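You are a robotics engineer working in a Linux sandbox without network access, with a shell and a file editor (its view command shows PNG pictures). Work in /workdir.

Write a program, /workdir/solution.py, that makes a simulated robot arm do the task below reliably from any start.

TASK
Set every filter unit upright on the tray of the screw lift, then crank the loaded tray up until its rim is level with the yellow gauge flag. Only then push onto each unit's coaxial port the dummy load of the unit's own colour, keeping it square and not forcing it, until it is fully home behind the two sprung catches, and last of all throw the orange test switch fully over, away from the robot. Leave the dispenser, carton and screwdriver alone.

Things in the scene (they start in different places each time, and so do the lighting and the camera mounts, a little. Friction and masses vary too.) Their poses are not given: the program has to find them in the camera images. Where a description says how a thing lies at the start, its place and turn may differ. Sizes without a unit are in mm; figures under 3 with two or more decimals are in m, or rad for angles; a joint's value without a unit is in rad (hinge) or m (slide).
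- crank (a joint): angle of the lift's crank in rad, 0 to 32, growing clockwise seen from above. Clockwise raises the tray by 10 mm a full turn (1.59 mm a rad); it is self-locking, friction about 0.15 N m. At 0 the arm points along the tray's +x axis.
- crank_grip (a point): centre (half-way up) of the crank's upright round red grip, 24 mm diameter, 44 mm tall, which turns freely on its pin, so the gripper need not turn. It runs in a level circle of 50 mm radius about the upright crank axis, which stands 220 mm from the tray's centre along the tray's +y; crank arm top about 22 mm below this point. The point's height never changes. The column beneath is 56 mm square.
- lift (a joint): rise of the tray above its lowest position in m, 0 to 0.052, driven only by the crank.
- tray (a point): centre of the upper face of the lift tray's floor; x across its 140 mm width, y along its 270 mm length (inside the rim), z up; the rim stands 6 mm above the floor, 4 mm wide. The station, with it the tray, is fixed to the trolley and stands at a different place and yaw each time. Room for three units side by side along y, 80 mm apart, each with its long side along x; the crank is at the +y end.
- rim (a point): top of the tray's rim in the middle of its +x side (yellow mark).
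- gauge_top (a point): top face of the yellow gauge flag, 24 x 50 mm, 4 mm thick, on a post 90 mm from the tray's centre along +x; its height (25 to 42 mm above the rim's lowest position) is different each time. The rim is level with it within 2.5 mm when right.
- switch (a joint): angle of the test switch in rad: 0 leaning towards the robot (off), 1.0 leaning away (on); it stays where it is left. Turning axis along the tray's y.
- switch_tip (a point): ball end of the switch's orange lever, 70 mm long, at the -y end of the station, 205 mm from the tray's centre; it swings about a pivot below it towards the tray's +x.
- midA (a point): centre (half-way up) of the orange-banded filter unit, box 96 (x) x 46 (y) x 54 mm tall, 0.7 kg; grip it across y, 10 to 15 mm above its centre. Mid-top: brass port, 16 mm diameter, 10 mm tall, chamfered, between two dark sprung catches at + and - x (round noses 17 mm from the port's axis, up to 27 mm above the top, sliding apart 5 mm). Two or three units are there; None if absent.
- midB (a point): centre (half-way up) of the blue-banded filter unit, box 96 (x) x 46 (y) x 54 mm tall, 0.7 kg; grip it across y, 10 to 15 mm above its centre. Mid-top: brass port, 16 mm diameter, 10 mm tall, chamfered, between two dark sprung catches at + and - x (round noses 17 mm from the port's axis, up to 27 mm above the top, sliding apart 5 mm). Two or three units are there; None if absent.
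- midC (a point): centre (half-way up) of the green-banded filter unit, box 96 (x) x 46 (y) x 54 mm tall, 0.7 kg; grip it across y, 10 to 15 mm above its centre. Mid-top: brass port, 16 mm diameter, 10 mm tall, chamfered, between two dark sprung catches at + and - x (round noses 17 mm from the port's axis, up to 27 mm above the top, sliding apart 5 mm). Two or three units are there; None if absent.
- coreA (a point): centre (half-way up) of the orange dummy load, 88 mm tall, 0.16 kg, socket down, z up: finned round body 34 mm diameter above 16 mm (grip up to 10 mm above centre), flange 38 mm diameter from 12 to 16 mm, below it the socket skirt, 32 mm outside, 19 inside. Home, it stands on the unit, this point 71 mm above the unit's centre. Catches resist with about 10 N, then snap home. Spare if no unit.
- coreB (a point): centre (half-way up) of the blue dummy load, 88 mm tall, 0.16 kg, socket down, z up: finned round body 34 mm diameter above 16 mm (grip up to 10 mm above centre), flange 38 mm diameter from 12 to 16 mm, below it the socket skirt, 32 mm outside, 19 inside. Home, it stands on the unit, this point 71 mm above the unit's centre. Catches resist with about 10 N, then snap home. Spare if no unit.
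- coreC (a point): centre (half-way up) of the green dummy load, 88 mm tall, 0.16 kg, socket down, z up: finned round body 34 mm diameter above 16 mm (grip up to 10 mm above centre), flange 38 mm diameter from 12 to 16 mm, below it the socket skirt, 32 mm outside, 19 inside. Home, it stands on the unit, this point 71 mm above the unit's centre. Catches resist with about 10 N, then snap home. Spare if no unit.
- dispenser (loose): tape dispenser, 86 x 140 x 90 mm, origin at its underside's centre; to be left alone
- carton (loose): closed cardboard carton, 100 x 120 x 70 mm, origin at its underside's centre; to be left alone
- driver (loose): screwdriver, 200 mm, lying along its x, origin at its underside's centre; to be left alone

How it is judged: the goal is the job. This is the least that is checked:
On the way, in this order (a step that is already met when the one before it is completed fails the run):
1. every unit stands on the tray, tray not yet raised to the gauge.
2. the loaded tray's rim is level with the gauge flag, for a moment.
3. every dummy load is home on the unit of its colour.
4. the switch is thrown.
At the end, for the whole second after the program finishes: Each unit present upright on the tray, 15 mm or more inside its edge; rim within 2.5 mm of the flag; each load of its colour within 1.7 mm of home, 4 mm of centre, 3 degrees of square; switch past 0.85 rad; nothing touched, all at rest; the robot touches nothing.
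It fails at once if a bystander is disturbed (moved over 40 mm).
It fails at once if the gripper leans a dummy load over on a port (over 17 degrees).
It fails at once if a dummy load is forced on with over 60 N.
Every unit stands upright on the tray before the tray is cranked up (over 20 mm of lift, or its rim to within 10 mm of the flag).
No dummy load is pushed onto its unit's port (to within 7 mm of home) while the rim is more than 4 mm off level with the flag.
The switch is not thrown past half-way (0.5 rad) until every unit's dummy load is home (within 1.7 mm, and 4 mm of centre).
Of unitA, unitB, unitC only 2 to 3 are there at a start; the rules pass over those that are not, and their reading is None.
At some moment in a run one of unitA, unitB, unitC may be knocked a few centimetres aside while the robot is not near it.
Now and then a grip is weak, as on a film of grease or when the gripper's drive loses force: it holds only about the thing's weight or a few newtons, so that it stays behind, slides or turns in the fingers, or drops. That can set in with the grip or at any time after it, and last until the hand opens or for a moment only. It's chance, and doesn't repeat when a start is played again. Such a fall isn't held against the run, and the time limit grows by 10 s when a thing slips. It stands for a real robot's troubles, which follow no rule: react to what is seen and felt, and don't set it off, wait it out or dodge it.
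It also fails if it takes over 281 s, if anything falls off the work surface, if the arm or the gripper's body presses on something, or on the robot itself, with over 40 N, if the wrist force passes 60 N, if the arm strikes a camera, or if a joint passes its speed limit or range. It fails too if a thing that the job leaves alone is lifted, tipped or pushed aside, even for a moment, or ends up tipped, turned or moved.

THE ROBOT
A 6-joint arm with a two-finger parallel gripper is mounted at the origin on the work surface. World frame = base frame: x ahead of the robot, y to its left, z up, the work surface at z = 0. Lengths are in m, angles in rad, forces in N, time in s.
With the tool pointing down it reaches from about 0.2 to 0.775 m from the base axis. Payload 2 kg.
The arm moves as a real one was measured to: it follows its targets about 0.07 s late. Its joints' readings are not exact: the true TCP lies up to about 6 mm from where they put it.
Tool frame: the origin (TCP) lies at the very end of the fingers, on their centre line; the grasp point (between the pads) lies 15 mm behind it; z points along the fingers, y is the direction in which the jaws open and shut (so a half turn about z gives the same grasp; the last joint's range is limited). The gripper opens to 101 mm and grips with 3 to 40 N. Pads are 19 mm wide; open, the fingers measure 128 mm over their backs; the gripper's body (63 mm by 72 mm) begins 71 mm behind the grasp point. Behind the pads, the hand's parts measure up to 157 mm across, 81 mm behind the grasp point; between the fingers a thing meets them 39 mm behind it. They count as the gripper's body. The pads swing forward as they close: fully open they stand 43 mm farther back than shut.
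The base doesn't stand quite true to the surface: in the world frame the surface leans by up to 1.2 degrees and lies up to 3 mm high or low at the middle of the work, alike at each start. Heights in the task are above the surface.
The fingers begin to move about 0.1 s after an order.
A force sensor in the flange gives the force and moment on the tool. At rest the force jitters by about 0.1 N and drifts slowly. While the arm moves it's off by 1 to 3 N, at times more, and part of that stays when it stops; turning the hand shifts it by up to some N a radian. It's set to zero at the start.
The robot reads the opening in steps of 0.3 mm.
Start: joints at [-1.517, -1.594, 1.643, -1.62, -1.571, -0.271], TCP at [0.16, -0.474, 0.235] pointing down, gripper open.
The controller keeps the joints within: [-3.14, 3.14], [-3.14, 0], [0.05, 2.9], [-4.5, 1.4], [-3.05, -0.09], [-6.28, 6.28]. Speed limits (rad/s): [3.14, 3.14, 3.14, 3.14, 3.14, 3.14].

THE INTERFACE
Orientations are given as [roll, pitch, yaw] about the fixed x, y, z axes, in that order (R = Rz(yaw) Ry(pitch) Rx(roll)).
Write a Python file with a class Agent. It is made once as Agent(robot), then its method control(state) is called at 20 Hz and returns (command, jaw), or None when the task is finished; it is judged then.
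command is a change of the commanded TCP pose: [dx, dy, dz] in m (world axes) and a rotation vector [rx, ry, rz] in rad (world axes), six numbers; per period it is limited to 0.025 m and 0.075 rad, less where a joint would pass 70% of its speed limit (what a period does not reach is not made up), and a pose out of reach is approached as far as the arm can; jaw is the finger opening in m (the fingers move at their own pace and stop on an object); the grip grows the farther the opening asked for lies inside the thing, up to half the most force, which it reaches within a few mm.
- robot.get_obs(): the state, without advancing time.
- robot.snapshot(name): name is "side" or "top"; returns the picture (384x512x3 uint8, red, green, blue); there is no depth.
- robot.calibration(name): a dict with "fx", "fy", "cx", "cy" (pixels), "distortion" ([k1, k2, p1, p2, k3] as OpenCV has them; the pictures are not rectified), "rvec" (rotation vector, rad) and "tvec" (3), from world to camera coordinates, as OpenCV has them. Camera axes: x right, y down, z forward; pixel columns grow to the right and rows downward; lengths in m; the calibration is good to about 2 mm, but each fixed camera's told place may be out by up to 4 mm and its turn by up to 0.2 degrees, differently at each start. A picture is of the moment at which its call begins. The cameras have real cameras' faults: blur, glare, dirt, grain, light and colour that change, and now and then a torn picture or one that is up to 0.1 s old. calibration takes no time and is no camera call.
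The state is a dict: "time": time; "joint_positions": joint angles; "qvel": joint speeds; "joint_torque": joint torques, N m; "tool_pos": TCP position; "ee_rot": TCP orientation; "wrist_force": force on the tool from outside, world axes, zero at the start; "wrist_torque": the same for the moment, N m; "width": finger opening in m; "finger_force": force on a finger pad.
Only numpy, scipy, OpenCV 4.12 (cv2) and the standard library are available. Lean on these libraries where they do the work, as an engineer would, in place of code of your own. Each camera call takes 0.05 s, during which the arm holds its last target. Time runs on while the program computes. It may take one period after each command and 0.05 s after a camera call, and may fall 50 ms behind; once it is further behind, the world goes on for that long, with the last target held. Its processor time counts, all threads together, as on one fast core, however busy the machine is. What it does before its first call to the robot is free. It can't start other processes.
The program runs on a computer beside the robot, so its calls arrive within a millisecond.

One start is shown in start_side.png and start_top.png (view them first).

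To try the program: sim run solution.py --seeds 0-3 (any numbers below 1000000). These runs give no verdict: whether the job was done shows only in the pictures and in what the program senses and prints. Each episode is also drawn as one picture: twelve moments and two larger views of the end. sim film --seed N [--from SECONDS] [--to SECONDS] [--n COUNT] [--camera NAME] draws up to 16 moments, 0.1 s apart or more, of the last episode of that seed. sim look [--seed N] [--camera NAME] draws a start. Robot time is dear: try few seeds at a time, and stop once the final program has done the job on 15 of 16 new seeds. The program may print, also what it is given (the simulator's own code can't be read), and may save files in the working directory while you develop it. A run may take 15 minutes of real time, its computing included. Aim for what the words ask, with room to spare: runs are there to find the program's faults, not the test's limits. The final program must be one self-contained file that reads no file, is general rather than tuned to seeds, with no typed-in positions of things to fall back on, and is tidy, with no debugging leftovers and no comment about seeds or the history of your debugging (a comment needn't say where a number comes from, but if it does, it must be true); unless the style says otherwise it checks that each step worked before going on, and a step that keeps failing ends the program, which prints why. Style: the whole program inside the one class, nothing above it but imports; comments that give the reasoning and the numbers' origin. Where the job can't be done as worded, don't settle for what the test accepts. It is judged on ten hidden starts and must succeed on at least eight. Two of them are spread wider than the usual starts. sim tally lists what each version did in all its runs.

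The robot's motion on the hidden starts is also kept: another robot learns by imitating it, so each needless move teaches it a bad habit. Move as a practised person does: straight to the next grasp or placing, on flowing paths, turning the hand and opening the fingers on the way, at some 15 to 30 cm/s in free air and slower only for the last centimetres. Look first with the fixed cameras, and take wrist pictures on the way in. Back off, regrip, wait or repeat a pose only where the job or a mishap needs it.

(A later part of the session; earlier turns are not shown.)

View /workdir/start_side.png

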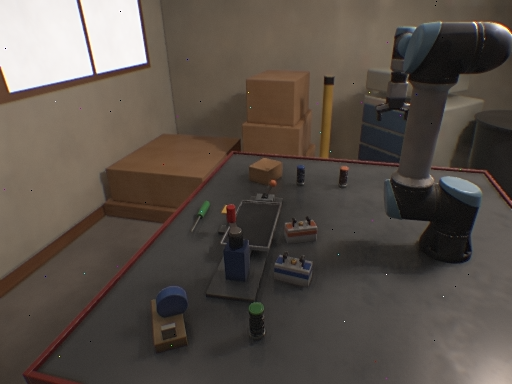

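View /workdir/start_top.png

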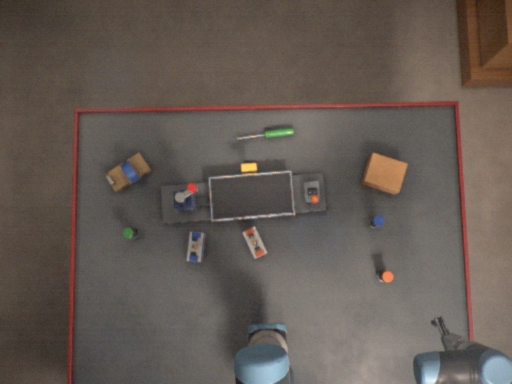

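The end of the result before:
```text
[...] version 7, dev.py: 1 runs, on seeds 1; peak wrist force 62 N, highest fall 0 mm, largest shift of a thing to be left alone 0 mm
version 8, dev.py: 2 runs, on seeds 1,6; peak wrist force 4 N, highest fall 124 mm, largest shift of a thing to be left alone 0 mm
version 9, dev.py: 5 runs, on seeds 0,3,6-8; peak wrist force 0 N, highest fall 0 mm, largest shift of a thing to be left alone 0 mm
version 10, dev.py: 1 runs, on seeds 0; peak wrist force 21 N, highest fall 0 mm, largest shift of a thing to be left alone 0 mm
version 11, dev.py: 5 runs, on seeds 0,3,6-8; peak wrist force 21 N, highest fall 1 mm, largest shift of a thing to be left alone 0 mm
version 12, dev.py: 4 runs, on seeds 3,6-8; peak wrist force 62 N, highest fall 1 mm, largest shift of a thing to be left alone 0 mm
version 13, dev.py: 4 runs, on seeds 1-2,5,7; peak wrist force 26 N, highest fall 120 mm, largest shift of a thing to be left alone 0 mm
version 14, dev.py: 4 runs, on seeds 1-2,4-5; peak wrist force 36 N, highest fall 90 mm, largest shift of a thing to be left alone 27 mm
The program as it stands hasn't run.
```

```bash
cd /workdir && cat -n solution.py | sed -n 250,310p;  cat -n solution.py | sed -n 540,800p
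```

```bash
cd /workdir && cat -n solution.py | sed -n 800,1100p; cat off.py
```

View /workdir/pics/film_58_5.png

```text
   250	            # 26 N is well above the catches' 10 N. In a weak grip the load slides up about 5 mm,
   251	            # until the hand's links meet its cap and push it home.
   252	            trouble = yield from self.press(26.0, home - 0.012, 0.025, comply=True)
   253	        if not trouble and self.snapped_home(home):
   254	            unit.layers, unit.unwatched = self.LOADED_UNIT, 0.0
   255	            del self.loads[unit.colour]
   256	            yield from self.release(self.LOAD_WIDTH + 0.016)
   257	            return None
   258	        if self.held:  # put it back, to start afresh from a new look and a new grip
   259	            yield from self.follow([self.pos + (0, 0, 0.025)], [0.05])
   260	            yield from self.set_down(load.pose)
   261	            unit.lost, unit.set_at = True, None
   262	        return trouble or "it did not snap home"
   263	
   264	    def snapped_home(self, home):
   265	        """Judges the last press. In recorded pushes the catches resisted with 5 to 11 N from 13 mm
   266	        above home and let go 3 mm above it. The letting go counts even if the stop is too high,
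   267	        for the load may have slid down in the fingers, or the unit may ride on the rim."""
   268	        heights, forces = np.array(self.trace).T
   269	        above = heights - self.contact_z
   270	        resisted = forces[(above > 0.004) & (above < 0.022)].max(initial=0) > 2.5
   271	        let_go = forces[(above > 0) & (above < 0.004)].min(initial=np.inf) < 2.2
   272	        return resisted and (let_go or self.contact_z < home + 0.003)
   273	
   274	    def throw_switch(self):
   275	        """Pushes the ball with the shut fingers. It is met 8 mm into the stroke and travels 67 mm
   276	        (70 mm of lever through 1 rad), so the stop is due at 75 mm."""
   277	        ahead = np.r_[self.heading(self.tray[2]), 0]
   278	        start = np.r_[self.to_arm(self.on_tray(-0.068, self.SWITCH_Y)), self.BALL_TOP - 0.019]
   279	        trouble = yield from self.travel(start, self.hand(self.tray[2]), jaw=0.0)
   280	        self.look(self.units)
   281	        if trouble or any(unit.lost for unit in self.units) or self.next_remedy():
   282	            return trouble or "a unit has to be seen to first"
   283	        self.zero, gone = self.forces[-1], 0.0
   284	        while gone < 0.088 and self.side_force() @ ahead[:2] > -8:  # the lever itself takes 3 N
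   285	            speed = np.interp(gone, (0, 0.01, 0.058, 0.068), (0.04, 0.09, 0.09, 0.02))
   286	            yield self.step(self.pos + ahead * speed * self.DT)
   287	            gone = (self.tcp - start) @ ahead
   288	        yield from self.follow([self.pos - 0.010 * ahead, self.pos - 0.015 * ahead + (0, 0, 0.04)], [0.08, 0.15])
   289	        return None if 0.068 < gone < 0.088 else "its stop was not felt where it should be"
   290	
   291	    # ---------------------------------------------------------------- gripping and setting down
   292	
   293	    def pick(self, thing, width, hang):
   294	        for _ in range(self.TRIES):
   295	            yield from self.tidy()
   296	            if thing.layers is self.FALLEN_LOAD:
   297	                yield from self.stand_up(thing)
   298	                continue
   299	            level = self.ground(thing.pose) + hang
   300	            pose = thing.pose.copy()
   301	            if thing.layers is self.LOAD:
   302	                pose[2] = self.roomiest_yaw(np.r_[pose[:2], self.tray[2]], thing, level)
   303	            # Each finger goes down the middle of the gap beside the thing.
   304	            spare = self.room(pose, thing, width, level) - self.FINGER
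   305	            jaw = width + np.clip(spare, 0.008, 0.027)
   306	            trouble = yield from self.travel([*self.to_arm(pose[:2]), level], self.hand(pose[2]), jaw=jaw,
   307	                                             watch=self.near(pose), creep=0.04 * (spare < 0.012))
   308	            if trouble != "moved":
   309	                break
   310	        else:
   540	            route = [[*self.pos[:2], 0.24], [*place, 0.24], [*place, self.hang + 0.012]]
   541	            trouble = yield from self.follow(route, [0.2, 0.25, 0.15], upright, (1, 2), end_speed=0.02, spin_rate=0.6)
   542	            if trouble != "dropped":
   543	                yield from self.press(3.0, self.hang - 0.015, 0.02)
   544	                load.pose = np.r_[place, 0]
   545	        yield from self.release(self.LOAD_WIDTH + 0.024)
   546	        yield from self.follow([[*self.pos[:2], 0.2]], [0.2])
   547	        load.lost = True
   548	
   549	    def free_spot(self, load):
   550	        """The nearest place and bearing at which a nearly level hand has room to stand a load. It
   551	        points across the arm's plane: that keeps the wrist's joints above the bench."""
   552	        points, options = self.obstacles(load), []
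   553	        for radius, angle, side in itertools.product((0.33, 0.38, 0.43), np.arange(-0.9, 0.95, 0.15), (1, -1)):
   554	            place, bearing = radius * self.heading(angle), angle + side * np.pi / 2
   555	            x, y = ((points[:, :2] - place) @ self.turn(bearing)).T
   556	            # The wrist, 0.3 m behind the fingers, is 0.12 m thick and as high as the crank.
   557	            blocked = (x < 0.07) & (x > -0.4) & (np.abs(y) < 0.08) & ((x > -0.25) | (points[:, 2] > 0.08))
   558	            turn = abs(self.wrap(bearing - load.pose[2], 2 * np.pi))
   559	            if not blocked.any():
   560	                options.append((np.linalg.norm(place - load.pose[:2]) + 0.3 * turn, tuple(place), bearing))
   561	        if not options:
   562	            raise RuntimeError(f"there is no free spot to stand the {load.name} on")
   563	        return min(options)[1:]
   564	
   565	    # ---------------------------------------------------------------- motion
   566	
   567	    def step(self, pos, rot=None):
   568	        move = self.limit(np.asarray(pos) - self.pos, 0.025)
   569	        spin = np.zeros(3) if rot is None else self.limit((rot * self.rot.inv()).as_rotvec(), 0.075)
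   570	        self.pos, self.rot = self.pos + move, Rotation.from_rotvec(spin) * self.rot
   571	        return np.r_[self.lean.apply(move), self.lean.apply(spin)]
   572	
   573	    def hand(self, yaw, tilt=0.0):
   574	        """The hand pointing down, jaws across `yaw`, wrist leaning by `tilt` towards `yaw`; of the
   575	        two ways round, the one nearer to the tray's yaw."""
   576	        flips = np.round((yaw - self.tray[2]) / np.pi)
   577	        return Rotation.from_euler("xyz", [np.pi, tilt * (-1) ** flips, yaw - flips * np.pi])
   578	
   579	    def upright(self):
   580	        return self.rot.apply([0, 0, 1])[2] < -0.999
   581	
   582	    def clear_height(self, places):
   583	        """TCP heights that clear by 25 mm whatever lies within the hand's 65 mm of these places."""
   584	        points = self.obstacles(self.held)
   585	        near = cKDTree(points[:, :2]).query_ball_point(places, 0.065)
   586	        return np.array([points[i, 2].max(initial=0.04) for i in near]) + 0.025 + (self.hang if self.held else 0)
   587	
   588	    def travel(self, goal, rot, jaw=None, watch=(), creep=0.0, end_speed=None):
   589	        """Rises, crosses on the lowest taut line over all obstacles, and comes straight down on the
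   590	        goal, the last `creep` of it slowly. Watched things are checked on the way."""
   591	        goal = np.array(goal, float)
   592	        share = np.linspace(0, 1, 25)
   593	        line = self.pos + share[:, None] * (goal - self.pos)
   594	        line[1:-1, :2] *= np.maximum(1, 0.27 / np.linalg.norm(line[1:-1, :2], axis=1))[:, None]  # round the base
   595	        need = self.clear_height(line[:, :2])
   596	        need[0], need[-1] = max(need[0], self.pos[2]), max(need[-1], goal[2])
   597	        line[:, 2] = need
   598	        for i, j in itertools.combinations(range(len(line)), 2):
   599	            line[i:j, 2] = np.maximum(line[i:j, 2], np.interp(share[i:j], share[[i, j]], need[[i, j]]))
   600	        # A unit that is long unseen and stays hidden may be anywhere: creep from its catches down.
   601	        for unit in (thing for thing in watch if thing.layers is self.UNIT):
   602	            if unit.unwatched > 1.5 and not any(self.visible(unit, pos) for pos in (self.pos, *line[::3])):
   603	                catches = self.ground(unit.pose) + self.UNIT_HEIGHT + self.CATCH_HEIGHT
   604	                creep = max(creep, catches + (self.hang if self.held else -0.01) - goal[2])
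   605	        slow = min(max(creep, 0.012), need[-1] - goal[2])
   606	        route = [*line, goal + (0, 0, slow), goal]
   607	        speeds = [0.2] + [0.28] * (len(line) - 1) + [0.17, self.CREEP if creep else 0.06]
   608	        return (yield from self.follow(route, speeds, rot, (1, len(line)), jaw, watch, end_speed))
   609	
   610	    def follow(self, route, speeds, rot=None, crossing=(0, 1), jaw=None, watch=(), end_speed=None, spin_rate=0.9):
   611	        """Runs through waypoints, smoothed over 0.4 s so that corners and speeds blend. The hand turns
   612	        and the jaws move between the two waypoints `crossing`. With `end_speed` it ends still
   613	        sinking, to flow into a press. Returns None, "dropped", "blocked" or "moved"."""
   614	        route = np.vstack([self.pos, route])
   615	        first, spin = self.rot, np.zeros(3) if rot is None else (rot * self.rot.inv()).as_rotvec()
   616	        spans = np.linalg.norm(np.diff(route, axis=0), axis=1) / speeds + 1e-6
   617	        spans[slice(*crossing)] *= max(1, np.linalg.norm(spin) / spin_rate / spans[slice(*crossing)].sum())
   618	        if end_speed:
   619	            route, spans = np.vstack([route, route[-1] - (0, 0, 0.2 * end_speed)]), np.r_[spans, 0.2]
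   620	        knots = np.r_[0, np.cumsum(spans)]
   621	        leave, arrive = knots[list(crossing)]
   622	        times = np.arange(-0.1, knots[-1] + (-0.15 if end_speed else 0.17), self.DT)
   623	        spread, window = times[:, None] + np.linspace(-0.2, 0.2, 21), np.hanning(21) / np.hanning(21).sum()
   624	        path = np.column_stack([np.interp(spread, knots, axis) @ window for axis in route.T])
   625	        turned = np.interp(spread, (leave, arrive), (0, 1)) @ window
   626	        path[-1], turned[-1] = path[-1] if end_speed else route[-1], 1
   627	        looks = self.last_views(watch, path[times <= arrive])
   628	        for i, (time, pos, share) in enumerate(zip(times, path, turned)):
   629	            if jaw is not None and time >= leave:
   630	                self.jaw = jaw
   631	            stride = pos - self.pos
   632	            yield self.step(pos, Rotation.from_rotvec(spin * share) * first)
   633	            if time > arrive and stride[2] < 0 and self.forces[-1][2] - np.median(self.forces, axis=0)[2] > 7:
   634	                for _ in range(4):
   635	                    yield self.step([*pos[:2], pos[2] + 0.002 - 2 * stride[2]])
   636	                return "blocked"
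   637	            trouble = "dropped" if self.dropped() else "moved" if i in looks and self.look(watch) else None
   638	            if trouble:
   639	                for braking in (0.7, 0.4, 0.15):
   640	                    yield self.step(self.pos + braking * stride)
   641	                return trouble
   642	        return None
   643	
   644	    def press(self, force, lowest, speed, comply=False):
   645	        """Sinks until `force` is felt, then eases off to the height of first touch, `contact_z`.
   646	        With `comply` the hand gives way sideways while the force is still low."""
   647	        self.zero, self.trace = np.mean(list(self.forces)[-2:], axis=0), []
   648	        self.contact_z = lowest
   649	        while self.pos[2] > lowest:
   650	            felt = self.forces[-1][2] - self.zero[2]
   651	            self.trace.append((self.tcp[2], felt))
   652	            if felt > force:
   653	                self.contact_z = self.tcp[2] + felt / self.STIFFNESS
   654	                yield self.step([*self.pos[:2], self.contact_z])
   655	                return None
   656	            give = np.clip(9e-5 * self.side_force(), -4e-4, 4e-4) * (comply and felt < 12)
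   657	            yield self.step(self.pos + (*give, -speed * self.DT * np.clip(1.2 - felt / force, 0.3, 1)))
   658	            if self.dropped():
   659	                return "dropped"
   660	        return "nothing was felt where it should be"
   661	
   662	    def side_force(self):
   663	        """Level force at the fingers since `zero` was taken. It is read from the moment, which is
   664	        less noisy than the force; the 0.3 m lever is their ratio in recorded pushes."""
   665	        moment = self.forces[-1][3:] - self.zero[3:]
   666	        return np.array([-moment[1], moment[0]]) / 0.3
   667	
   668	    # ---------------------------------------------------------------- the scene
   669	
   670	    @property
   671	    def floor(self):
   672	        return self.FLOOR + self.crank * self.LIFT_PER_RAD
   673	
   674	    def things(self):
   675	        return self.units + list(self.loads.values())
   676	
   677	    def near(self, pose):
   678	        return [thing for thing in self.things()
   679	                if thing is not self.held and np.linalg.norm(thing.pose[:2] - pose[:2]) < 0.13]
   680	
   681	    def on_tray(self, x, y):
   682	        return self.tray[:2] + self.turn(self.tray[2]) @ (x, y)
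   683	
   684	    def from_tray(self, xy):
   685	        return (np.asarray(xy)[..., :2] - self.tray[:2]) @ self.turn(self.tray[2])
   686	
   687	    def grip_place(self):
   688	        return self.on_tray(0, self.CRANK_Y) + self.CRANK_RADIUS * self.heading(self.tray[2] - self.crank)
   689	
   690	    def ground(self, pose):
   691	        return self.floor if np.all(np.abs(self.from_tray(pose)) < self.TRAY_HALF) else 0.0
   692	
   693	    def port(self, unit):
   694	        """Where the arm finds a unit's port. Across the unit, the place at which the pads left it is
   695	        more exact than a picture."""
   696	        seen = self.to_arm(unit.pose[:2])
   697	        if unit.set_at is None:
   698	            return seen
   699	        across = self.heading(unit.pose[2] + np.pi / 2)
   700	        return seen + across * ((unit.set_at - seen) @ across)
   701	
   702	    def outline(self, pose, half_x, half_y):
   703	        grid = np.mgrid[-1:1:9j, -1:1:9j].reshape(2, -1).T
   704	        return pose[:2] + (grid[np.abs(grid).max(axis=1) == 1] * (half_x, half_y)) @ self.turn(pose[2]).T
   705	
   706	    def obstacles(self, skip=None):
   707	        """Points (x, y, height) along the outlines of everything but `skip`."""
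   708	        def box(x, y, half_x, half_y):
   709	            return self.outline(np.r_[self.on_tray(x, y), self.tray[2]], half_x, half_y)
   710	
   711	        parts = [(self.clutter, 0.09),  # as tall as the dispenser
   712	                 (box(0, 0, 0.074, 0.139), self.floor + self.RIM), (box(self.FLAG_X, 0, 0.012, 0.025), self.flag),
   713	                 (box(0, self.SWITCH_Y, 0.045, 0.012), self.BALL_TOP), (box(0, self.SWITCH_Y, 0.035, 0.026), 0.04),
   714	                 (box(0, self.CRANK_Y, 0.028, 0.028), self.HUB_TOP),
   715	                 (self.outline(np.r_[self.grip_place(), 0], 0.012, 0.012), self.GRIP_TOP)]
   716	        for thing in (thing for thing in self.things() if thing is not skip):
   717	            for height, size in thing.layers:
   718	                ring = thing.pose[:2] + size[0] * np.array([self.heading(angle) for angle in np.arange(0, 6.2, 0.5)])
   719	                edge = ring if len(size) == 1 else self.outline(thing.pose, *size[1:])
   720	                parts.append((edge, self.ground(thing.pose) + height + 0.003))
   721	        return np.vstack([np.c_[xy, np.full(len(xy), top)] for xy, top in parts])
   722	
   723	    def room(self, pose, thing, width, level, points=None):
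   724	        """The lesser gap that the fingers find beside a thing, with the TCP at `level`. From about
   725	        35 mm up the links stand 15 mm further out (157 mm across, against 128 at the fingers)."""
   726	        points = self.obstacles(thing) if points is None else points
   727	        x, y = np.abs((points[:, :2] - pose[:2]) @ self.turn(pose[2])).T
   728	        rise = points[:, 2] - level
   729	        return np.min((y - 0.015 * (rise > 0.045))[(x < 0.022) & (rise > 0)], initial=1.0) - width / 2
   730	
   731	    def roomiest_yaw(self, pose, thing, level):
   732	        """The yaw nearest to the pose's at which the fingers have 30 mm of room around a load."""
   733	        points = self.obstacles(thing)
   734	
   735	        def merit(turn):
   736	            return min(self.room(pose + (0, 0, turn), thing, self.LOAD_WIDTH, level, points), 0.03) - 0.004 * abs(turn)
   737	
   738	        return pose[2] + max(np.radians(np.arange(-90, 90, 15)), key=merit)
   739	
   740	    # ---------------------------------------------------------------- keeping watch
   741	
   742	    def sight_hand(self, image, trust=1.0):
   743	        """Camera and arm disagree by up to a centimetre. Where the wrist's cap is seen, against where
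   744	        the joints put it, measures that at this place."""
   745	        pose, quality, _ = self.fit(image, self.WRIST_CAP, [*self.tcp[:2], 0], self.tcp[2], brightness=0.1)
   746	        offset = pose[:2] - self.tcp[:2]
   747	        # Once known, the offset varies by only a few mm; more is a torn or spoilt picture.
   748	        known = sum(trust for _, _, trust in self.sightings) > 1.5
   749	        doubt = np.linalg.norm(self.to_arm(pose[:2]) - self.tcp[:2])
   750	        if quality > 0.7 and doubt < (0.005 if known else 0.018):
   751	            self.sightings.append((self.tcp[:2], offset, trust))
   752	
   753	    def to_arm(self, xy):
   754	        """Where to send the TCP for a place seen by the camera; near sightings count most."""
   755	        if not self.sightings:
   756	            return np.array(xy)
   757	        places, offsets, trust = map(np.array, zip(*self.sightings))
   758	        weights = trust / (((places - xy) ** 2).sum(axis=1) + 0.1 ** 2) ** 2
   759	        return xy - weights @ offsets / weights.sum()
   760	
   761	    def in_view(self, xy, height, tcp):
   762	        """Which of these points the arm, hand down at `tcp`, leaves free to the top camera. The chain
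   763	        of hand, wrist and forearm has a UR5e's link lengths, which match the joint readings."""
   764	        out = np.r_[self.heading(np.arctan2(tcp[1], tcp[0]) - np.arcsin(0.133 / max(np.hypot(*tcp[:2]), 0.134))), 0]
   765	        wrist = tcp + (0, 0, 0.333)
   766	        chain = np.array([tcp, wrist, wrist - 0.1 * out, wrist - 0.1 * out - 0.133 * np.cross((0, 0, 1), out),
   767	                          (0, 0, 0.57)])
   768	        scale = (self.eye[2] - height) / (self.eye[2] - chain[:, 2])
   769	        shade = self.eye[:2] + (chain[:, :2] - self.eye[:2]) * scale[:, None]
   770	        free = True
   771	        for a, b, radius in zip(shade, shade[1:], scale[1:] * (0.047, 0.06, 0.06, 0.045)):
   772	            along = np.clip((xy - a) @ (b - a) / ((b - a) @ (b - a) + 1e-9), 0, 1)
   773	            free = free & (np.linalg.norm(xy - a - along[..., None] * (b - a), axis=-1) > radius)
   774	        return free
   775	
   776	    def visible(self, thing, tcp):
   777	        half = (0.025, 0.025) if thing.layers is self.LOAD else (0.05, 0.026)
   778	        return self.in_view(self.outline(thing.pose, *half), self.ground(thing.pose) + self.UNIT_HEIGHT, tcp).all()
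   779	
   780	    def last_views(self, things, path):
   781	        """Steps of a path at which to look: for each unit the last before the arm hides it. A picture
   782	        stalls the arm for a period, so one serves for all those hidden within 0.4 s of it."""
   783	        lasts = [next((i for i in range(len(path) - 2, -1, -2) if self.visible(unit, path[i])), None)
   784	                 for unit in things if unit.layers is not self.LOAD]
   785	        looks = []
   786	        for last in sorted(i for i in lasts if i is not None):
   787	            if not looks or last > looks[-1] + 8:
   788	                looks.append(last)
   789	        return looks
   790	
   791	    def look(self, things, at_rest=False, image=None):
   792	        """Checks those of the things that are in view. Returns whether any has moved or is lost."""
   793	        if not self.upright():
   794	            return False
   795	        image, second, changed = self.picture() if image is None else image, None, False
   796	        if at_rest:
   797	            self.sight_hand(image)
   798	        for thing in things:
   799	            if thing is self.held or not self.visible(thing, self.tcp):
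   800	                continue
```

```text
   800	                continue
   801	            pose = self.verify(image, thing, thing.pose)
   802	            if pose is None or self.differs(thing, pose):  # believe it only from a second picture
   803	                second = self.picture() if second is None else second
   804	                pose = self.find(second, thing, thing.pose)
   805	            if pose is None:
   806	                thing.lost = changed = True
   807	            else:
   808	                changed |= self.update(thing, pose)
   809	        return changed
   810	
   811	    def differs(self, thing, pose):
   812	        """Over 4 mm or 5 degrees; fits of a thing at rest agree to about 1 mm and 1 degree."""
   813	        turned = thing.layers is not self.LOAD and abs(self.wrap(pose[2] - thing.pose[2], np.pi)) > 0.09
   814	        return turned or np.linalg.norm(pose[:2] - thing.pose[:2]) > 0.004
   815	
   816	    def update(self, thing, pose):
   817	        moved = self.differs(thing, pose)
   818	        if moved:
   819	            print(f"The {thing.name} has moved {np.linalg.norm(pose[:2] - thing.pose[:2]) * 1e3:.0f} mm.")
   820	            thing.set_at = None
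   821	        thing.pose, thing.lost, thing.unwatched = pose, False, 0.0
   822	        return moved
   823	
   824	    # ---------------------------------------------------------------- vision
   825	
   826	    def picture(self, frames=1):
   827	        """The top view as brightness, red-green and yellow-blue, in units of the grey bench, which
   828	        takes out the light's strength and colour. The median of frames drops grain and tears."""
   829	        shots = [self.robot.snapshot("top") for _ in range(frames)]
   830	        rgb = (np.median(shots, axis=0) if frames > 1 else shots[0]).astype(np.float32)
   831	        sample = rgb[110:330:5, 100:440:5].reshape(-1, 3)
   832	        grey = np.median(sample / (sample.mean(axis=1, keepdims=True) + 1), axis=0) * np.median(sample)
   833	        return cv2.transform(rgb, np.array([[1 / 3, 1 / 3, 1 / 3], [1, -1, 0], [0.5, 0.5, -1]]) / grey)
   834	
   835	    def tint(self, pixels, colour):
   836	        """How strongly pixels have a colour; 0 from 45 degrees off its hue."""
   837	        along, across = np.moveaxis(pixels[..., 1:] @ self.turn(np.radians(self.HUES[colour])), -1, 0)
   838	        return np.maximum(along - np.abs(across), 0).astype(np.float32)
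   839	
   840	    def rectify(self, image, centre, height, half, pitch):
   841	        """The picture resampled on a level grid at a height, and the grid's places."""
   842	        counts = np.ceil(np.broadcast_to(half, 2) / pitch).astype(int)
   843	        xs, ys = (centre[i] + pitch * np.arange(-counts[i], counts[i] + 1) for i in (0, 1))
   844	        grid = np.array([[0, pitch, xs[0]], [pitch, 0, ys[0]], [0, 0, height], [0, 0, 1]])
   845	        view = cv2.warpPerspective(image, self.camera @ grid, (len(ys), len(xs)),
   846	                                   flags=cv2.INTER_LINEAR | cv2.WARP_INVERSE_MAP)
   847	        return view, np.stack(np.meshgrid(xs, ys, indexing="ij"), axis=-1)
   848	
   849	    @staticmethod
   850	    def shape(points, size, blur=0.0016):
   851	        """A soft mask, blurred like the picture: a disc for size (radius,), and for (x0, x1, y1) the
   852	        box or pair of boxes x0 < |x| < x1, |y| < y1."""
   853	        x, y = np.abs(points[..., 0]), np.abs(points[..., 1])
   854	        if len(size) == 1:
   855	            return expit((size[0] - np.hypot(x, y)) / blur)
   856	        gap = expit((size[0] - x) / blur) if size[0] else 0
   857	        return (expit((size[1] - x) / blur) - gap) * expit((size[2] - y) / blur)
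   858	
   859	    def fit(self, image, layers, pose, base, brightness=1.0, border=0.01):
   860	        """Fits a layered model to the picture by Gauss-Newton, to a fraction of the 3 mm pixel. The
   861	        colours of the layers and the ground are free, solved linearly at each step, so lighting
   862	        does not matter. Returns the pose, the share of variance explained, and the colours."""
   863	        pose, top = np.array(pose, float), base + layers[0][0]
   864	        reach = max(np.linalg.norm(size[-2:]) for _, size in layers) + 0.02
   865	        view, xy = self.rectify(image, pose, top, reach, 0.003)
   866	
   867	        def masks(xy, pose):
   868	            for z, size in layers:
   869	                yield self.shape((self.reproject(xy, top, base + z) - pose[:2]) @ self.turn(pose[2]), size)
   870	
   871	        def shares(pose):
   872	            bare, columns = 1, []
   873	            for mask in masks(xy, pose):
   874	                columns.append(bare * mask)
   875	                bare = bare * (1 - mask)
   876	            return np.column_stack(columns + [bare, bare[:, None] * (xy - xy.mean(axis=0)) / reach])
   877	
   878	        in_picture = cv2.erode(view[..., 0], np.ones((3, 3))) > 0
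   879	        used = in_picture & (np.max(list(masks(xy, pose)), axis=0) > expit(-border / 0.0016))
   880	        if used.sum() < 50:
   881	            return pose, 0.0, np.zeros((len(layers), 3))
   882	        xy, seen = xy[used], view[used] * (brightness, 1, 1)
   883	        nudges = np.diag([2e-4, 2e-4, 4e-3])[:3 if len(layers[-1][1]) > 1 else 2]  # discs have no yaw
   884	        weight = np.ones((len(xy), 1))
   885	        for _ in range(10):
   886	            model = shares(pose)
   887	            solve = np.linalg.solve(model.T @ (model * weight) + 0.05 * np.eye(model.shape[1]), (model * weight).T)
   888	            colours = solve @ seen
   889	            misfit = seen - model @ colours
   890	            slopes = [(shares(pose + nudge) - model) @ colours for nudge in nudges]
   891	            slopes = np.column_stack([((s - model @ (solve @ s)) * weight ** 0.5).ravel() for s in slopes])
   892	            change = np.clip(np.linalg.lstsq(slopes, (misfit * weight ** 0.5).ravel(), rcond=None)[0], -15, 15)
   893	            pose += change @ nudges
   894	            error = (misfit ** 2).sum(axis=1, keepdims=True)
   895	            weight = 1 / (1 + error / (6 * np.median(error) + 1e-9))  # glints and shadows count less
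   896	            if np.abs(change).max() < 0.4:
   897	                break
   898	        return pose, 1 - error.sum() / (((seen - seen.mean(axis=0)) ** 2).sum() + 1e-9), colours
   899	
   900	    def verify(self, image, thing, guess):
   901	        """The pose fitted from a guess, or None if what is there is not the thing. The limits lie
   902	        between what things and look-alikes (tape roll, screwdriver, carton) scored in pictures."""
   903	        base = self.ground(guess)
   904	        if thing.layers is self.LOAD:
   905	            pose, quality, colours = self.fit(image, self.LOAD, guess, base, brightness=0.3)
   906	            good = quality > 0.78 and self.tint(colours[0], thing.colour) > 0.1
   907	            return pose if good and not self.is_taken(pose[:2]) else None
   908	        if thing.layers is self.FALLEN_LOAD:
   909	            pose, quality, colours = self.fit(image, self.FALLEN_LOAD, guess, base, brightness=0.5)
   910	            # The bright metal socket marks one end; the yaw is to point to the other, the cap.
   911	            view, xy = self.rectify(image, pose, base + 0.03, 0.06, 0.003)
   912	            ends = [view[np.linalg.norm(xy - pose[:2] - way * self.heading(pose[2]), axis=-1) < 0.009, 0].max()
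   913	                    for way in (0.043, -0.043)]
   914	            pose[2] += np.pi * (ends[0] > ends[1])
   915	            body = view[self.shape((xy - pose[:2]) @ self.turn(pose[2]), (0, 0.03, 0.013)) > 0.5, 0].mean()
   916	            good = quality > 0.66 and self.tint(colours[0], thing.colour) > 0.06 and max(ends) > 1.3 * body
   917	            return pose if good else None
   918	        # A narrow border keeps a touching neighbour out of the fit. A mounted load's shadow mottles
   919	        # the white top, so then brightness counts less.
   920	        bare = thing.layers is self.UNIT
   921	        for _ in range(3):  # the border is drawn round the guess, so a poor guess needs another go
   922	            pose, quality, colours = self.fit(image, thing.layers, guess, base, 1.0 if bare else 0.5, border=0.0045)
   923	            if np.linalg.norm((pose - guess) * (1, 1, 0.04)) < 0.0025:
   924	                break
   925	            guess = pose
   926	        patches, top = colours[len(thing.layers) - 5], colours[len(thing.layers) - 4]
   927	        if bare:
   928	            marked = colours[0, 0] < 0.9 * top[0]  # dark catches
   929	        else:
   930	            marked = self.tint(colours[0], thing.colour) > 0.06  # the load's cap
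   931	        return pose if quality > 0.58 and marked and self.tint(patches, thing.colour) > 0.05 else None
   932	
   933	    def find(self, image, thing, around=None):
   934	        """Searches around a pose, or else the whole bench: the likeliest places are verified in turn."""
   935	        centre, half = ((0.47, 0), (0.36, 0.63)) if around is None else (around, 0.14)
   936	        if thing.layers is self.LOADED_UNIT:
   937	            score, xy = self.match_discs(image, thing.colour, self.floor + thing.layers[0][0], 0.017, self.tray, 0.15)
   938	            guesses = [[*xy[peak], thing.pose[2] + turn] for peak in self.peaks(score, 2) for turn in (0, 0.3, -0.3)]
   939	        elif thing.layers is self.LOAD:
   940	            score, xy = self.match_discs(image, thing.colour, self.LOAD_HEIGHT, 0.017, centre, half)
   941	            score[self.is_taken(xy)] = -1
   942	            guesses = [[*self.settle(xy[peak], self.LOAD_HEIGHT), 0] for peak in self.peaks(score, 6)]
   943	        else:
   944	            guesses = self.match_bars(image, thing, centre, half)
   945	        poses = (self.verify(image, thing, np.array(guess)) for guess in guesses)
   946	        return next((pose for pose in poses if pose is not None), None)
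   947	
   948	    def is_taken(self, xy):
   949	        """Marks the places of the switch, the crank, the units and the robot: they share the loads' colours."""
   950	        local = self.from_tray(xy)
   951	        grip = self.reproject(self.grip_place(), self.GRIP_TOP, self.LOAD_HEIGHT)
   952	        masks = [self.shape(local - (0, self.SWITCH_Y), (0, 0.05, 0.02)), self.shape(xy - grip, (0.02,)),
   953	                 self.shape(local - (0, self.CRANK_Y), (0.06,)), self.shape(xy, (0.195,))]
   954	        masks += [self.shape((xy - unit.pose[:2]) @ self.turn(unit.pose[2]), (0, 0.052, 0.027)) for unit in self.units]
   955	        return np.max(masks, axis=0) > 0.5
   956	
   957	    def match_discs(self, image, colour, height, radius, centre, half):
   958	        """Scores places for a coloured disc with none of that colour around it."""
   959	        view, xy = self.rectify(image, centre, height, half, 0.003)
   960	        off = np.linalg.norm(self.stencil(12, 0.003), axis=-1) - radius
   961	        core, ring = off < 0, np.abs(off - 0.009) < 0.004
   962	        return cv2.filter2D(self.tint(view, colour), -1, core / core.sum() - 2 * ring / ring.sum()), xy
   963	
   964	    def match_bars(self, image, thing, centre, half):
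   965	        """Likely poses of a unit or a fallen load, by correlating its pattern at every yaw."""
   966	        is_unit = thing.layers is self.UNIT
   967	        height = self.UNIT_HEIGHT if is_unit else 0.025
   968	        view, xy = self.rectify(image, centre, height, half, 0.005)
   969	        tint, light = self.tint(view, thing.colour), view[..., 0] - 0.5 * np.hypot(view[..., 1], view[..., 2])
   970	        yaws, scores = np.radians(np.arange(-90, 90, 12)), []
   971	        for yaw in yaws:
   972	            grid = self.stencil(11, 0.005) @ self.turn(yaw)
   973	            if is_unit:
   974	                catches, port, patches, top = (self.shape(grid, size, 0.002) for _, size in self.UNIT[:4])
   975	                scores.append(np.minimum(self.correlate(tint, patches, top),
   976	                                         self.correlate(light, top - catches - 0.6 * (patches + port), top)))
   977	            else:
   978	                body, window = self.shape(grid, (0, 0.036, 0.014)), self.shape(grid, (0, 0.048, 0.028))
   979	                scores.append(np.minimum(self.correlate(tint, body, window), self.correlate(-light, body, window) + 0.3))
   980	        best, turns = np.max(scores, axis=0), np.argmax(scores, axis=0)
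   981	        best[~self.in_view(xy, height, self.tcp)] = 0
   982	        if not is_unit:  # any coloured bar resembles a fallen load, so known ones are ruled out
   983	            best[self.is_taken(xy) | (cKDTree(self.clutter).query(xy, distance_upper_bound=0.02)[0] < 0.02)] = 0
   984	        return [[*self.settle(xy[peak], height), yaws[turns[peak]]]
   985	                for peak in self.peaks(best, 4) if best[peak] > 0.42]
   986	
   987	    def settle(self, xy, height):
   988	        """Corrects a place seen at a height above the bench, if the thing in fact stands on the tray."""
   989	        raised = self.reproject(xy, height, height + self.floor)
   990	        return raised if self.ground(raised) else xy
   991	
   992	    def reproject(self, xy, height, to_height):
   993	        """Where the top camera's ray through a point passes another height."""
   994	        return self.eye[:2] + (xy - self.eye[:2]) * (self.eye[2] - to_height) / (self.eye[2] - height)
   995	
   996	    @staticmethod
   997	    def correlate(picture, pattern, window):
   998	        """Normalised correlation within a soft window."""
   999	        window = window / window.sum()
  1000	        pattern = pattern - (pattern * window).sum()
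  1001	        variance = cv2.filter2D(picture ** 2, -1, window) - cv2.filter2D(picture, -1, window) ** 2
  1002	        return cv2.filter2D(picture, -1, pattern * window) / np.sqrt((variance + 1e-3) * (pattern ** 2 * window).sum())
  1003	
  1004	    def find_tray(self, image):
  1005	        """The rim is the one thin bright rectangle of its size; the crank's end is the one at +y."""
  1006	        view, xy = self.rectify(image, (0.55, 0), self.FLOOR + self.RIM, (0.32, 0.45), 0.004)
  1007	        smooth = cv2.GaussianBlur(view[..., 0], (0, 0), 0.6)
  1008	        ridges = np.sqrt(np.maximum(cv2.morphologyEx(smooth, cv2.MORPH_TOPHAT, np.ones((5, 5))), 0))
  1009	        found = []
  1010	        for yaw in np.radians(np.arange(-45, 46, 3)):
  1011	            off = np.abs(np.max(np.abs(self.stencil(40, 0.004) @ self.turn(yaw)) - (0.072, 0.137), axis=-1))
  1012	            rim, beside = np.exp(-(off / 0.004) ** 2), np.exp(-((off - 0.012) / 0.004) ** 2)
  1013	            score = cv2.filter2D(ridges, -1, rim / rim.sum() - beside / beside.sum())
  1014	            found.append((score.max(), *xy[next(self.peaks(score, 1))], yaw))
  1015	        score, *guess = max(found)
  1016	        if score < 0.15:  # it scored 0.38 or more in pictures
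  1017	            raise RuntimeError("the tray is not to be seen")
  1018	        return self.fit(image, self.TRAY, guess, self.FLOOR + 0.002)[0]
  1019	
  1020	    def find_crank(self, image):
  1021	        """The crank's angle within a turn, or None."""
  1022	        score, xy = self.match_discs(image, "red", self.GRIP_TOP, 0.012, self.on_tray(0, self.CRANK_Y), 0.07)
  1023	        pose, _, colours = self.fit(image, self.GRIP, [*xy[next(self.peaks(score, 1))], 0], 0.0, brightness=0.2)
  1024	        x, y = self.from_tray(pose) - (0, self.CRANK_Y)
  1025	        if abs(np.hypot(x, y) - self.CRANK_RADIUS) > 0.008 or self.tint(colours[0], "red") < 0.1:
  1026	            return None
  1027	        return np.arctan2(-y, x)
  1028	
  1029	    def find_clutter(self, image):
  1030	        """Places of whatever else is coloured on the grey bench: the things to be left alone."""
  1031	        view, xy = self.rectify(cv2.blur(image, (3, 3)), (0.55, 0), 0.07, (0.36, 0.63), 0.006)
  1032	        xy = xy[np.hypot(view[..., 1], view[..., 2]) > 0.2]
  1033	        xy = xy[self.shape(self.from_tray(xy), (0, 0.11, 0.3)) < 0.5]
  1034	        for thing in self.things():
  1035	            size = (0, 0.06, 0.04) if thing.layers is self.UNIT else (0.035,)
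  1036	            xy = xy[self.shape((xy - thing.pose[:2]) @ self.turn(thing.pose[2]), size) < 0.5]
  1037	        return xy
  1038	
  1039	    # ---------------------------------------------------------------- small helpers
  1040	
  1041	    @staticmethod
  1042	    def peaks(score, count):
  1043	        score = score.copy()
  1044	        for _ in range(count):
  1045	            row, col = np.unravel_index(score.argmax(), score.shape)
  1046	            yield row, col
  1047	            cv2.circle(score, (int(col), int(row)), 5, -1e9, -1)
  1048	
  1049	    @staticmethod
  1050	    def stencil(half, pitch):
  1051	        return np.moveaxis(np.mgrid[-half:half + 1, -half:half + 1], 0, -1) * pitch
  1052	
  1053	    @staticmethod
  1054	    def heading(angle):
  1055	        return np.array([np.cos(angle), np.sin(angle)])
  1056	
  1057	    @staticmethod
  1058	    def turn(angle):
  1059	        return np.array([[np.cos(angle), -np.sin(angle)], [np.sin(angle), np.cos(angle)]])
  1060	
  1061	    @staticmethod
  1062	    def wrap(angle, period):
  1063	        return (angle + period / 2) % period - period / 2
  1064	
  1065	    @staticmethod
  1066	    def limit(vector, most):
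  1067	        return vector * min(1.0, most / (np.linalg.norm(vector) + 1e-12))
import pickle,cv2,numpy as np,time,sys,glob
from types import SimpleNamespace as NS
from solution import Agent
cv2.setNumThreads(1)
np.set_printoptions(precision=3,suppress=True,linewidth=220)
class Rb:
    def __init__(s,cal,ims): s.c=cal;s.ims=ims;s.i=-1
    def calibration(s,n): return s.c
    def snapshot(s,n): s.i+=1;return s.ims[s.i%len(s.ims)]
class A(Agent):
    def fit(s,im,l,*a,**k):
        o=Agent.fit(s,im,l,*a,**k);s.q=o[1];s.c=o[2];return o
    def verify(s,im,th,g):
        p=Agent.verify(s,im,th,g);s.L.append((th.name[0]+th.name[-4],round(s.q,2),'+' if p is not None else '-'));return p
def make(cal,ims,st):
    a=A(Rb(cal,ims));a.L=[];a.job=iter([0]);a.control(st);a.survey();return a
for k in range(20):
    o=pickle.load(open(f'd/p{k}.pkl','rb'));t=time.time();a=make(o['top_cal'],o['top'],o['st'])
    print(k,'%.2f'%(time.time()-t),[u.colour for u in a.units],' '.join('%s%s%s'%x for x in a.L),end=' | ')
    im=a.picture(3);a.L=[]
    for l in a.loads.values():
        l.layers=a.FALLEN_LOAD;a.find(im,l);l.layers=a.LOAD
    print(' '.join('%s%s%s'%x for x in a.L))
for k in (0,1):
    o=pickle.load(open(f'd/fallen{k}.pkl','rb'));P=[p[3] for p in o['pics']];a=make(o['cal']['top'],P[:3],o['log'][0]);a.robot.ims=P[-4:-1];im=a.picture(3)
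    for c in ('orange','blue','green'):
        for L in (a.LOAD,a.FALLEN_LOAD):
            a.L=[];t=time.time();print(c,len(L),a.find(im,NS(name=c+' load',colour=c,layers=L)),a.L,'%.2f'%(time.time()-t))
for k in ('844910','248562','571571','525806','876562'):
    o=pickle.load(open(f'd/r{k}.pkl','rb'));P=[p[3] for p in o['pics']];a=make(o['cal']['top'],P[:3],o['log'][0]);a.robot.ims=[o['end']['top']];im=a.picture();a.crank=20;a.L=[]
    if k=='876562':break
    for u in a.units:
        u.layers=a.LOADED_UNIT;u.pose[2]=a.tray[2];t=time.time();p=a.find(im,u);print(k,u.colour,p if p is None else (a.from_tray(p)*1e3,np.degrees(p[2]-a.tray[2]).round(1)),a.L[-1],len(a.L),'%.3f'%(time.time()-t))
```

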